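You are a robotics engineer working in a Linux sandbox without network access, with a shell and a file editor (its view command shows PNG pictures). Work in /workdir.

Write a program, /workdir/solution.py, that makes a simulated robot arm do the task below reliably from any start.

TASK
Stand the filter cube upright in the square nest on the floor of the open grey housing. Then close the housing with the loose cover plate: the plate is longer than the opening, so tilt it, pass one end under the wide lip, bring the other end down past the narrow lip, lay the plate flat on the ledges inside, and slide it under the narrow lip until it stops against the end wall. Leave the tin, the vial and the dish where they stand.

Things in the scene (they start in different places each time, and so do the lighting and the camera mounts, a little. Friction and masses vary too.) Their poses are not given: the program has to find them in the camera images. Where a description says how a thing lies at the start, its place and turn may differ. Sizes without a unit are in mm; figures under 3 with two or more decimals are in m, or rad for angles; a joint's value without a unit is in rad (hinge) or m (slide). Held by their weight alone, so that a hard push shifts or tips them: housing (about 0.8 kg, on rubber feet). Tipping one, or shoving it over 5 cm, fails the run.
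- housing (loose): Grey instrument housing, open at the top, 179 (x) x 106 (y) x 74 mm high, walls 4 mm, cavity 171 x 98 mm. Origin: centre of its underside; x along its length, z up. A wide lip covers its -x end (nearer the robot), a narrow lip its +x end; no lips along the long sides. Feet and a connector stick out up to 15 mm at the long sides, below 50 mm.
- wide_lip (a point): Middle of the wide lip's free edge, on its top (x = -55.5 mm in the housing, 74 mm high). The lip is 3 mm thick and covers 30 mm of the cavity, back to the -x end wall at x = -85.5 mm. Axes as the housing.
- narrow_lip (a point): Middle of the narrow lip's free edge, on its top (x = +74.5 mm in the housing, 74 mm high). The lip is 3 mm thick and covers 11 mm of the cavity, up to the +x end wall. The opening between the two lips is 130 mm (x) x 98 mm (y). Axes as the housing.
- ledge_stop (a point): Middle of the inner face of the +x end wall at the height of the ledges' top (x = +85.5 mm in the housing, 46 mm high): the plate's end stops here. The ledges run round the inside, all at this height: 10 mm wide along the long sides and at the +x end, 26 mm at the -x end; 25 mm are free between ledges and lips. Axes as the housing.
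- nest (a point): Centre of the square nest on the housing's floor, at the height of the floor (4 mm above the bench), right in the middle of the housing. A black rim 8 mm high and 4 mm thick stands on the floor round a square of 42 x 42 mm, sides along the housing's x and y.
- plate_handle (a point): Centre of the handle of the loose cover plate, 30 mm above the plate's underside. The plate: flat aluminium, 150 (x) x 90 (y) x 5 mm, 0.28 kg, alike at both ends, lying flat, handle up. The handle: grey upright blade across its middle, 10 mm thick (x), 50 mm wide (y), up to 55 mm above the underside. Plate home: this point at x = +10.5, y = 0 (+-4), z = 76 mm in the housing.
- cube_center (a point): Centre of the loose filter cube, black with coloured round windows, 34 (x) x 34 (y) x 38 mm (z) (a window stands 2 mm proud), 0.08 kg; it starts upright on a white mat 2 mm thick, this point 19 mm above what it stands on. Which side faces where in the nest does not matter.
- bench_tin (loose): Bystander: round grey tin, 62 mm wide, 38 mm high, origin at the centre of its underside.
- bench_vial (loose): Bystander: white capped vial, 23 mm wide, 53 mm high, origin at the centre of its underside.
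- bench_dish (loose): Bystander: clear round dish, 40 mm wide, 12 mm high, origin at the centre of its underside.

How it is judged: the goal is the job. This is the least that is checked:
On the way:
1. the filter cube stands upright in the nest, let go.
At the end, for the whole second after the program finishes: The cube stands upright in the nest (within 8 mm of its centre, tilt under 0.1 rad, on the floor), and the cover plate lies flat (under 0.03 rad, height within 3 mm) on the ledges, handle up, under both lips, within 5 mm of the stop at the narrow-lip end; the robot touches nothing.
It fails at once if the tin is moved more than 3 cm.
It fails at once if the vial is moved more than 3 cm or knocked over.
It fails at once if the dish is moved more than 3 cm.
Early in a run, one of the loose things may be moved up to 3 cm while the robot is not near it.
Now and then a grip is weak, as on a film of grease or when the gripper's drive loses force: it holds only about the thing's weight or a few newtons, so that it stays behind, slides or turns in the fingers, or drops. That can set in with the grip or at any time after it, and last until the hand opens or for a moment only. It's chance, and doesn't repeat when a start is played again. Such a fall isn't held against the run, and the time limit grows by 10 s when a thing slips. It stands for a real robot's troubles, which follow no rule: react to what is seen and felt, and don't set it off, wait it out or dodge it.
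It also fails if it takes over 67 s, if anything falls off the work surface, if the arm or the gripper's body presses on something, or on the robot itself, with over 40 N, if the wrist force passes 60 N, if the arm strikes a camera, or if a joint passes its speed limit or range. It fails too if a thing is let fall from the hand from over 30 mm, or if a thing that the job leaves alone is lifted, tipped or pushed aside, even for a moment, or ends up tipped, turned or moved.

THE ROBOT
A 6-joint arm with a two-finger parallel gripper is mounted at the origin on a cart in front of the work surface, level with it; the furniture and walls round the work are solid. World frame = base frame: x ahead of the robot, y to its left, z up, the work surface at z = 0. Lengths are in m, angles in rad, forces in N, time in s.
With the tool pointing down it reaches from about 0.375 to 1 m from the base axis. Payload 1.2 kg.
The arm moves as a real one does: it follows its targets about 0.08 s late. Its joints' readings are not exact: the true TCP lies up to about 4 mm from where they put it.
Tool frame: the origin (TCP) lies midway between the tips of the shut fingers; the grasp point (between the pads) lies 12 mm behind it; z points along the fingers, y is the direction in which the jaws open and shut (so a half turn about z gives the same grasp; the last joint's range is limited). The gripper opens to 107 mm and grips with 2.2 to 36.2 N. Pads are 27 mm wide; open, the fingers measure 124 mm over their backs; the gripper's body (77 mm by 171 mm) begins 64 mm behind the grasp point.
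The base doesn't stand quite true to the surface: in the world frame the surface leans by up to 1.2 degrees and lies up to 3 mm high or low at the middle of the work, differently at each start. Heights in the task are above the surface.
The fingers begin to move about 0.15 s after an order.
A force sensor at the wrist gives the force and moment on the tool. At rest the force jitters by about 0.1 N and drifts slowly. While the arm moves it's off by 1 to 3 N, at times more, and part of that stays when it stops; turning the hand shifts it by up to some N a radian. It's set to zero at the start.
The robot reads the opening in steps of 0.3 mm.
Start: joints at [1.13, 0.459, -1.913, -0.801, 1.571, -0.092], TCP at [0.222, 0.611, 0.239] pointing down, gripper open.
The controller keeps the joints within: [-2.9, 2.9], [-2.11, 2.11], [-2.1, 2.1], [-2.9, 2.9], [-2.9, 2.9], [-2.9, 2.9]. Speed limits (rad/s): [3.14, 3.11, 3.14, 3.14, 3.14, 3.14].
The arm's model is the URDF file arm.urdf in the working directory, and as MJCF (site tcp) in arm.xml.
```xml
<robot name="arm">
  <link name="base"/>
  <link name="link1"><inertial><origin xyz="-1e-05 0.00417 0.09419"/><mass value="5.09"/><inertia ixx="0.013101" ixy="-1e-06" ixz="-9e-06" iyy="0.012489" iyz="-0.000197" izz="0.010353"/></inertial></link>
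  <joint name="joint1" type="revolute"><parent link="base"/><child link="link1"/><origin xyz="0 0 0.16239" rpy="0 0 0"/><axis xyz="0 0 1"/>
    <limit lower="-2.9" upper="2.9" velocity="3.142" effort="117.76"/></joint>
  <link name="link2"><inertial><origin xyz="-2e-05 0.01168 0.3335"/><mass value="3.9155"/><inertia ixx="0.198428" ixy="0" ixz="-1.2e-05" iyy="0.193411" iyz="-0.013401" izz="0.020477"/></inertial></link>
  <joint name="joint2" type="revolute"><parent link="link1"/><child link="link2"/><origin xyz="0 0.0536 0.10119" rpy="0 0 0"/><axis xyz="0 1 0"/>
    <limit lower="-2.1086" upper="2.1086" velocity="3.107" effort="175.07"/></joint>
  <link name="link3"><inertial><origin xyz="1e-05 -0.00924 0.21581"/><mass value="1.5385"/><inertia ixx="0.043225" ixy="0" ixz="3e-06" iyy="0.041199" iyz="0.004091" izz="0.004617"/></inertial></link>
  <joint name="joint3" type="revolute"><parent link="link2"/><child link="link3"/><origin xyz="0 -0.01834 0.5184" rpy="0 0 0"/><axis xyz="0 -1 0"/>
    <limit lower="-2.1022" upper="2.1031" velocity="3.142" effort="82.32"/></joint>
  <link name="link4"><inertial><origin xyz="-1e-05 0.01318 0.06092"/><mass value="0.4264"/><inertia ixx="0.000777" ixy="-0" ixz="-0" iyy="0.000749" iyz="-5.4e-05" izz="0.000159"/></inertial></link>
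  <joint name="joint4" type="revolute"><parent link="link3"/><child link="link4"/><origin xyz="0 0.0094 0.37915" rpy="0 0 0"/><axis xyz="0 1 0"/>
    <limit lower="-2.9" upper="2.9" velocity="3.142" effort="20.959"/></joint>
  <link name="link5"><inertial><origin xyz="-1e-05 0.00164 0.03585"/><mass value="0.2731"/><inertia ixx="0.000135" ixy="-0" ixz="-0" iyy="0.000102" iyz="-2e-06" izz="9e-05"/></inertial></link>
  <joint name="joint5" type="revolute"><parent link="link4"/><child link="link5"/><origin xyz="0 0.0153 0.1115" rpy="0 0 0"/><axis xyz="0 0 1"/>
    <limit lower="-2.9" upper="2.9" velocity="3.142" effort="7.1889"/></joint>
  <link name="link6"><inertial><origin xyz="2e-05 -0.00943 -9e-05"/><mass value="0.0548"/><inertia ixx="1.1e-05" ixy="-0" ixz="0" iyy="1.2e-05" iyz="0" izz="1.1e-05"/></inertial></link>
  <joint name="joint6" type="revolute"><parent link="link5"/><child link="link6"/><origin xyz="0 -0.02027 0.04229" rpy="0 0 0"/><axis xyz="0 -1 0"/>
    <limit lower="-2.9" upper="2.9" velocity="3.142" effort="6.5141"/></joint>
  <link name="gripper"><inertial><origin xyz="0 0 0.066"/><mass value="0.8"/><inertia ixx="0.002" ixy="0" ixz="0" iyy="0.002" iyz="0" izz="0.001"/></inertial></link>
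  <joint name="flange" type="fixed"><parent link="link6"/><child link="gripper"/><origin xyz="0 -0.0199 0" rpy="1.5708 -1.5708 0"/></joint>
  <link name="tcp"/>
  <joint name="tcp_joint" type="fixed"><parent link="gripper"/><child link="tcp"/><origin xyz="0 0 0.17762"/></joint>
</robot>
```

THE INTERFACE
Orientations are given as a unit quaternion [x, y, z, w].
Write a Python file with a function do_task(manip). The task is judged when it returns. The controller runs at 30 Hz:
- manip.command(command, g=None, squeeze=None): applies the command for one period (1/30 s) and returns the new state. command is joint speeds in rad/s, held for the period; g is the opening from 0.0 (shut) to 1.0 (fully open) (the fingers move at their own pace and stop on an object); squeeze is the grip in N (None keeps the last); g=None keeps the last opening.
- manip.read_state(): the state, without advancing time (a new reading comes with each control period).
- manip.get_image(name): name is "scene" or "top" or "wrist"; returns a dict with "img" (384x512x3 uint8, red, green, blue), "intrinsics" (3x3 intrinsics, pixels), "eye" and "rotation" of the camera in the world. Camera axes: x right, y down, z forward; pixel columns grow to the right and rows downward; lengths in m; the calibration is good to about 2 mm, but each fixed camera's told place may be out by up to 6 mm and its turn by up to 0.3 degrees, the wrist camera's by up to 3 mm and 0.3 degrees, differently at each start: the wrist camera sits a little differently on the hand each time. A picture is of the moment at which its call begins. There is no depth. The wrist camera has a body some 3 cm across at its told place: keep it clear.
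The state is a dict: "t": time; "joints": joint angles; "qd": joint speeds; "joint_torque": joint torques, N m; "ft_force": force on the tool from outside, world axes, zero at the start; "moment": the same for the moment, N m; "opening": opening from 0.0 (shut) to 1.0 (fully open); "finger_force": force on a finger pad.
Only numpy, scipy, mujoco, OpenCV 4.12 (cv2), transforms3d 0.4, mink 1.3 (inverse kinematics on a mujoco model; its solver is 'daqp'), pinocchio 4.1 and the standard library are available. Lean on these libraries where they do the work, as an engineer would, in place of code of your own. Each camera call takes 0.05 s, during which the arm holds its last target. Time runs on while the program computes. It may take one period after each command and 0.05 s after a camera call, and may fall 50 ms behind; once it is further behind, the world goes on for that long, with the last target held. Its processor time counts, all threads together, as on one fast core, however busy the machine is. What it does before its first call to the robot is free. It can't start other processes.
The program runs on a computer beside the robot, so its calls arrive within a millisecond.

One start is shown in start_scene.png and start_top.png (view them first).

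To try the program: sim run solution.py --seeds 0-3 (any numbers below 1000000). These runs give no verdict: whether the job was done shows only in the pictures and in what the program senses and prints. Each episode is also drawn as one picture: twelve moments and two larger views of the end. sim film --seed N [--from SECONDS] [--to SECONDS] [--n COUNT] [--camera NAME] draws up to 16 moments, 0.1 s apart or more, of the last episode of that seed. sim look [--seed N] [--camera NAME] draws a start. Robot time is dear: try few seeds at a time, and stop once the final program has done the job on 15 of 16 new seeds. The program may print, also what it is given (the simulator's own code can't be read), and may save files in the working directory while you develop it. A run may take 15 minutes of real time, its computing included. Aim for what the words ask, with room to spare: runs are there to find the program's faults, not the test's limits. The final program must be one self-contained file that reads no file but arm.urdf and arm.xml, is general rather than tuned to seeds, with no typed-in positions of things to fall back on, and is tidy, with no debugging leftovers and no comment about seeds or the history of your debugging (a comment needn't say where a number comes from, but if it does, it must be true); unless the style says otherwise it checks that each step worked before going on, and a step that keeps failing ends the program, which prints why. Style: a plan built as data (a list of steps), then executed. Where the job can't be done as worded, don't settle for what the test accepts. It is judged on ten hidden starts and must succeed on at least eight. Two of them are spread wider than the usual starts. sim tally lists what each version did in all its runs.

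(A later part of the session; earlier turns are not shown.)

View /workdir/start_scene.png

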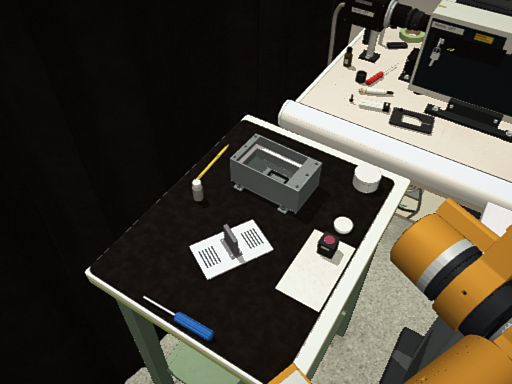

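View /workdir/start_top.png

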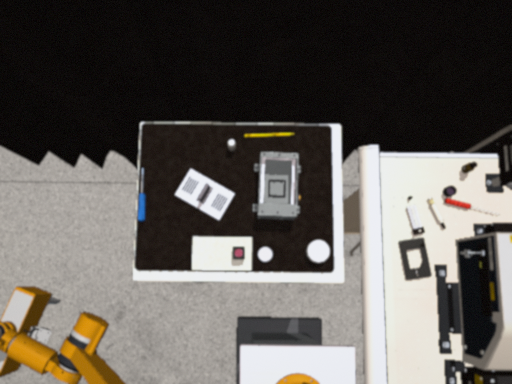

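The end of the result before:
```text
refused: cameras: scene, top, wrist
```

```bash
cd /workdir; cat > dev/probe2.py <<'E'
import numpy as np, mujoco, pickle
from scipy.spatial.transform import Rotation as Ro
np.set_printoptions(precision=3,suppress=True,linewidth=200)
m=mujoco.MjModel.from_xml_path('arm.xml');d=mujoco.MjData(m)
def fk(q):
    d.qpos[:]=q;mujoco.mj_kinematics(m,d);mujoco.mj_comPos(m,d);return d.site_xpos[0].copy(),d.site_xmat[0].reshape(3,3).copy()
def ik(p,R,q):
    q=np.array(q);J=np.zeros((6,6))
    for i in range(60):
        a,b=fk(q);e=np.r_[p-a,Ro.from_matrix(R@b.T).as_rotvec()]
        mujoco.mj_jacSite(m,d,J[:3],J[3:],0);s=np.linalg.solve(J.T@J+1e-6*np.eye(6),J.T@e);q+=s*min(1,.2/max(abs(s).max(),1e-9))
    q[5]=(q[5]+np.pi)%(2*np.pi)-np.pi
    return q
def Rd(y):return Ro.from_euler('z',y).as_matrix()@np.diag([1,-1,-1.])
B=[.3,.8,-1.5,2.4,-1.57,0]
P=[([.43,.2,.2],np.pi,1),([.43,.2,.08],np.pi,1),([.425,.2,.07],1.57,.6),([.425,.2,.07],.6,.6),([.425,.2,.07],-1.57,.3),([.56,.05,.2],-1.8,1),([.555,.04,.12],-1.8,1),
([.55,.25,.13],-2.3,1),([.58,.27,.11],-2.3,1),([.61,.28,.10],-2.3,1),([.635,.29,.10],-2.3,1),([.5,.3,.2],-2.3,0)]
Q=[]
for p,y,g in P:
    b=list(B);b[5]=np.pi-y+.3;b[5]=(b[5]+np.pi)%(2*np.pi)-np.pi;Q.append(ik(np.array(p),Rd(y),b))
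if __name__=='__main__':
    print(np.array(Q));q0=np.array([1.13,0.459,-1.913,-0.801,1.571,-0.092])
    for u in np.linspace(0,1,11):print(fk(q0+(Q[0]-q0)*u)[0])
def do_task(manip):
    L=[];S=[]
    s=manip.read_state();q=np.array(s['joints'])
    def snap(names):
        for n in names:
            s=manip.read_state();i=manip.get_image(n);L.append((n,i,s));p,R=fk(s['joints'])
    snap(['top','scene','wrist'])
    for j,(q1,(p,y,g)) in enumerate(zip(Q,P)):
        q0=q.copy();n=int(max(1,abs(q1-q0).max()/1.3)*30);H=[]
        for k in range(1,n+10):
            u=min(1,k/n);t=q0+(q1-q0)*u**3*(10-15*u+6*u*u);s=manip.command((t-q)*30,g=g);q=t;S.append((t,s))
            if 7<=j<=10 and abs(s['joint_torque'][3])>5.5:print('contact',q);break
        print(j,'err',np.array(s['joints'])-q,q,s['joint_torque'],s['ft_force'],s['t'])
        snap(['wrist','scene','top'])
    pickle.dump((L,S),open('dev/p2.pkl','wb'))
E
python dev/probe2.py
```

```text
[[ 0.309  0.698 -1.568  2.446 -1.571  0.309]
 [ 0.309  0.866 -1.626  2.221 -1.571  0.309]
 [ 0.312  0.876 -1.642  2.195 -1.571  1.883]
 [ 0.312  0.876 -1.642  2.195 -1.571  2.853]
 [ 0.312  0.876 -1.642  2.195 -1.571 -1.26 ]
 [-0.018  0.84  -1.262  2.611 -1.571 -1.359]
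 [-0.036  0.921 -1.332  2.459 -1.571 -1.378]
 [ 0.327  0.989 -1.139  2.584 -1.571 -0.514]
 [ 0.342  1.08  -0.986  2.646 -1.571 -0.5  ]
 [ 0.341  1.16  -0.825  2.727 -1.571 -0.501]
 [ 0.342  1.232 -0.655  2.825 -1.571 -0.499]
 [ 0.437  0.877 -1.18   2.655 -1.571 -0.404]]
[0.222 0.611 0.238]
[0.301 0.507 0.209]
[0.364 0.407 0.217]
[0.421 0.329 0.247]
[0.476 0.279 0.276]
[0.526 0.251 0.286]
[0.562 0.233 0.269]
[0.571 0.217 0.232]
[0.546 0.203 0.194]
[0.493 0.195 0.178]
[0.43 0.2  0.2 ]
```

```bash
cd /workdir; sim run dev/probe2.py --seeds 0; python -c "
import pickle,cv2,numpy as np
L,S=pickle.load(open('dev/p2.pkl','rb'))
W,C,T=[[i['img'][...,::-1] for n,i,s in L if n==k][1:] for k in ('wrist','scene','top')]
cv2.imwrite('dev/m.png',np.vstack([np.hstack(W[:4]),np.hstack(W[4:8]),np.hstack(W[8:]),np.hstack([C[1],C[10],T[1],T[10]])]))"
```

View /workdir/dev/m.png

```text
seed 0: ran (22.65 s)
  peaks (forces smoothed over 0.04 s; joint_speed as a share of its limit): {'wrist_N': 1.26, 'joint_speed': 0.78}
  printed:
    0 err [-0.    -0.001  0.    -0.001 -0.    -0.   ] [ 0.309  0.698 -1.568  2.446 -1.571  0.309] [  0.106 -21.019   5.706   2.174  -0.079   0.098] [-5.202 -5.087 -0.172] 2.9167
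    1 err [-0.    -0.001  0.001 -0.001 -0.     0.   ] [ 0.309  0.866 -1.626  2.221 -1.571  0.309] [  0.608 -27.491   2.739   1.692   0.022   0.09 ] [-5.341 -4.99  -0.058] 4.3667
    2 err [-0.    -0.001  0.    -0.001 -0.     0.   ] [ 0.312  0.876 -1.642  2.195 -1.571  1.883] [  0.827 -23.066   2.553   1.705   0.09    0.095] [-1.578  0.239  0.083] 6.0167
    3 err [ 0.    -0.001  0.    -0.001 -0.     0.   ] [ 0.312  0.876 -1.642  2.195 -1.571  2.853] [  0.797 -22.805   2.568   1.736   0.104   0.082] [ 2.515 -1.393  0.135] 7.4667
    4 err [ 0.    -0.001  0.    -0.001  0.     0.   ] [ 0.312  0.876 -1.642  2.195 -1.571 -1.26 ] [  0.779 -23.348   2.78    1.729   0.074  -0.09 ] [-0.053 -8.867  0.175] 11.05
    5 err [ 0.001 -0.     0.    -0.001  0.     0.   ] [-0.018  0.84  -1.262  2.611 -1.571 -1.359] [  0.519 -29.518   6.109   2.172  -0.089  -0.085] [-1.071 -8.91   0.129] 12.5
    6 err [-0.    -0.     0.    -0.001 -0.     0.   ] [-0.036  0.921 -1.332  2.459 -1.571 -1.378] [ -0.881 -29.929   4.467   1.681  -0.092  -0.091] [-1.272 -8.937  0.106] 13.95
    7 err [-0.001 -0.001  0.    -0.001 -0.    -0.   ] [ 0.327  0.989 -1.139  2.584 -1.571 -0.514] [ -1.221 -27.171   6.443   2.181   0.093   0.094] [-3.351 -8.37   0.1  ] 15.4
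    8 err [ 0. -0.  0. -0. -0.  0.] [ 0.342  1.08  -0.986  2.646 -1.571 -0.5  ] [  0.382 -33.185   6.503   2.128   0.079   0.095] [-3.372 -8.102  0.072] 16.85
    9 err [ 0. -0.  0. -0. -0.  0.] [ 0.341  1.16  -0.825  2.727 -1.571 -0.501] [ -1.438 -33.8     6.827   2.137   0.099  -0.096] [-3.036 -8.345  0.148] 18.3
    10 err [ 0.    -0.     0.    -0.001  0.    -0.   ] [ 0.342  1.232 -0.655  2.825 -1.571 -0.499] [  0.738 -34.394   7.147   2.165   0.076   0.098] [-3.437 -8.368 -0.127] 19.75
    11 err [ 0.     0.001  0.001 -0.001  0.     0.   ] [ 0.437  0.877 -1.18   2.655 -1.571 -0.404] [ -1.292 -26.767   5.35    1.713   0.056   0.09 ] [-3.269 -8.137  0.173] 21.2
seed 0 drawn, picture: /workdir/pics/film_3_0.png
1 run
```

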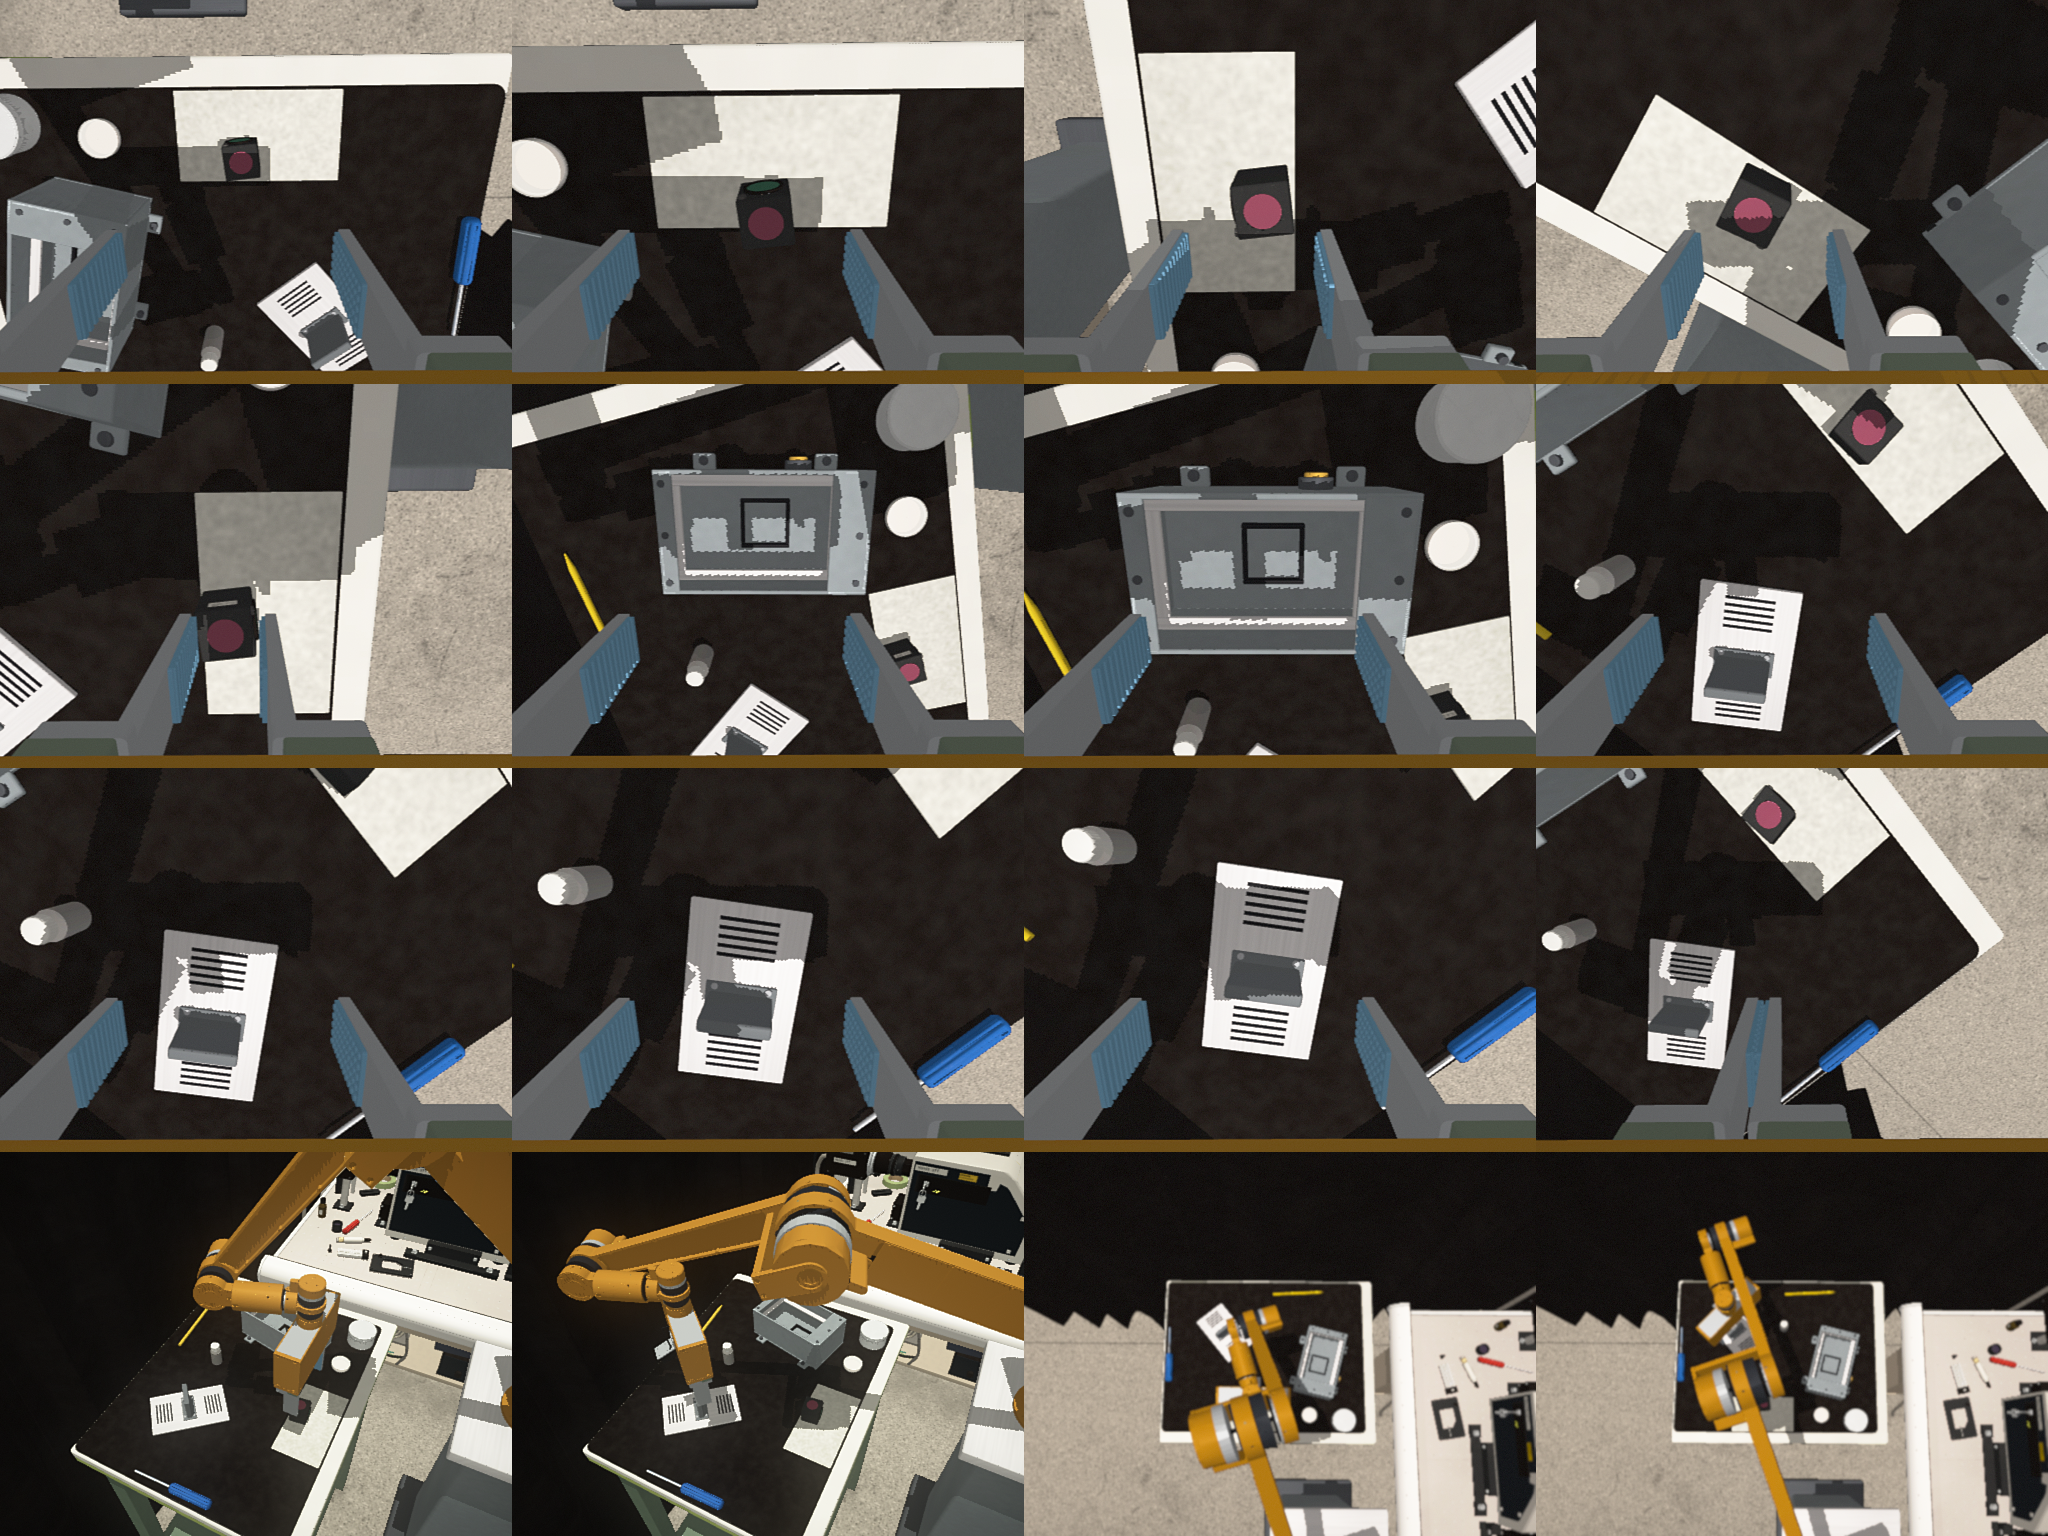

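```bash
cd /workdir; python -c "
import pickle,cv2,numpy as np
L,S=pickle.load(open('dev/p2.pkl','rb'))
W=[i['img'][...,::-1] for n,i,s in L if n=='wrist'][1:]
def z(k,u,v,r=50):
    a=W[k][max(0,v-r):max(0,v-r)+2*r,u-r:u+r];a=(255*(a/255)**.5).astype('uint8');return cv2.resize(a,(500,500),interpolation=cv2.INTER_CUBIC)
h=cv2.resize((255*(W[6][70:290,80:420]/255)**.7).astype('uint8'),(1500,970),interpolation=cv2.INTER_CUBIC)
cv2.imwrite('dev/m.png',np.vstack([np.hstack([z(1,254,212),z(2,238,203),z(3,218,205)]),np.hstack([z(4,228,240),z(7,330,50),z(11,232,50)]),h]))
print(W[1][224,254],W[1][186,252],W[1][240,234],W[1][260,234],W[2][211,238],W[2][230,218],W[2][180,238],W[1][260:280,200:300].std((0,1)))"
```

View /workdir/dev/m.png

```text
[58 46 89] [54 68 40] [33 35 36] [21 28 34] [100  79 161] [54 55 56] [31 33 32] [5.25112938 5.47552728 6.23040127]
```

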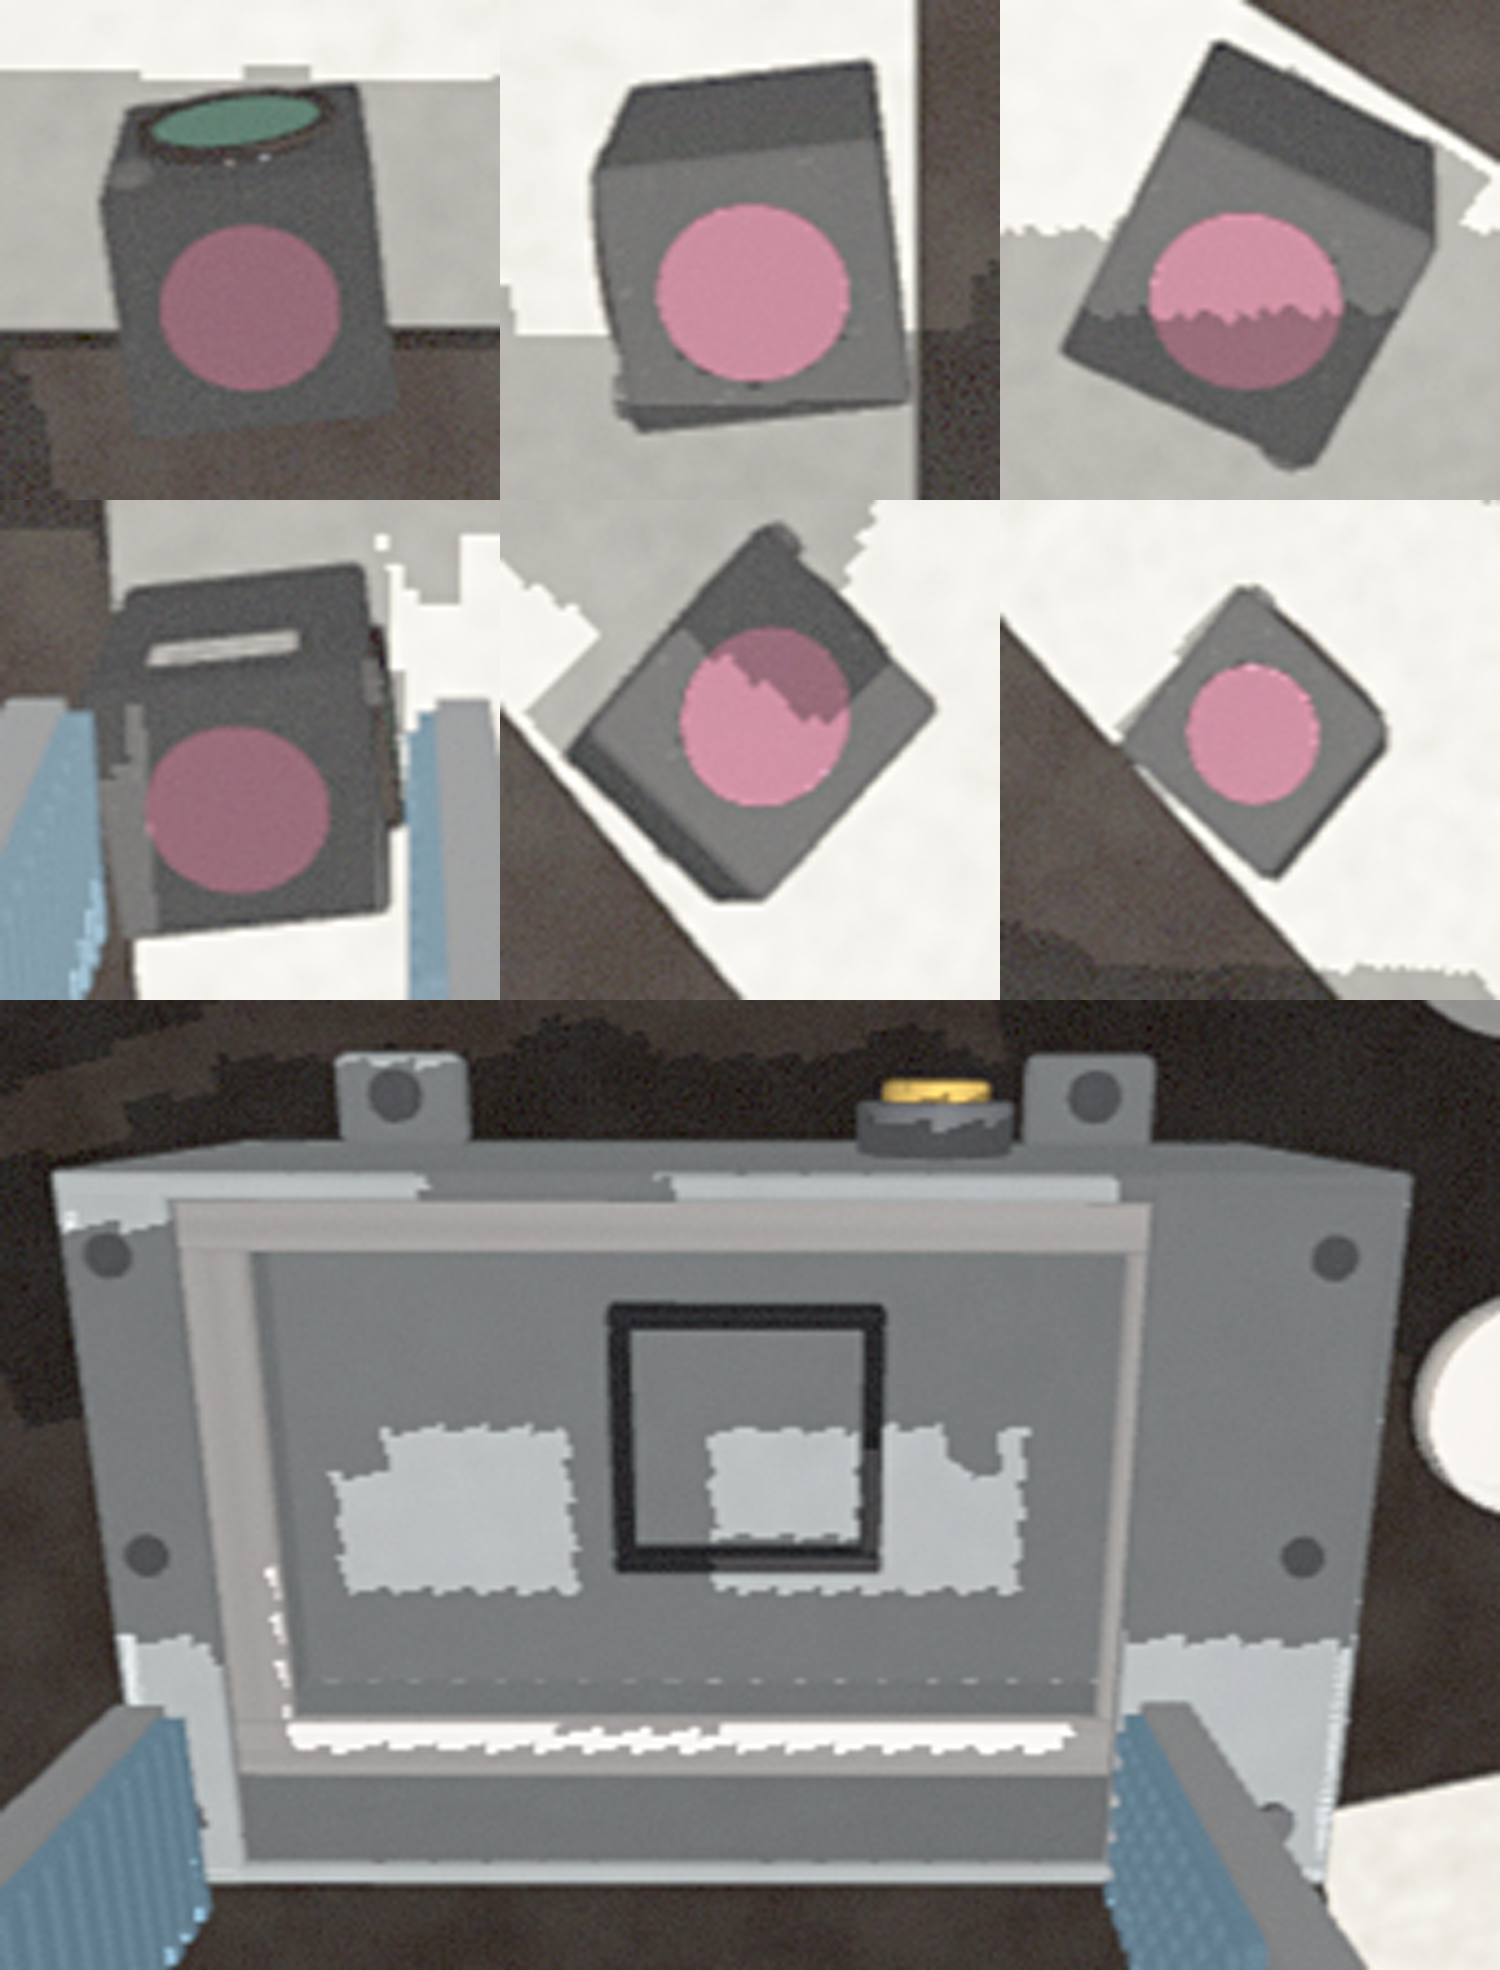

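```bash
cd /workdir; cat > dev/a.py <<'E'
import pickle,cv2,numpy as np
from scipy.spatial.transform import Rotation as Ro
L,S=pickle.load(open('dev/p1.pkl','rb'))
def rect(i,z):
    X,Y=np.meshgrid(np.arange(1.2,.6,-.002),np.arange(.9,-.5,-.002),indexing='ij');P=np.stack([X,Y,0*X+z],-1)
    c=(P-i['eye'])@Ro.from_quat(i['rotation']).as_matrix()@np.array(i['intrinsics']).T
    a=cv2.remap(i['img'][...,::-1].copy(),(c[...,0]/c[...,2]).astype('f'),(c[...,1]/c[...,2]).astype('f'),1)
    a[::50]=(0,0,255);a[:,::50]=(0,0,255);return a
W=[i for n,i,s in L if n=='wrist']
cv2.imwrite('dev/m.png',np.vstack([np.hstack([rect(i,z) for z in(-.7,-.8,-.9)]) for i in (L[0][1],W[0],W[1],W[2])]))
E
python dev/a.py
```

View /workdir/dev/m.png

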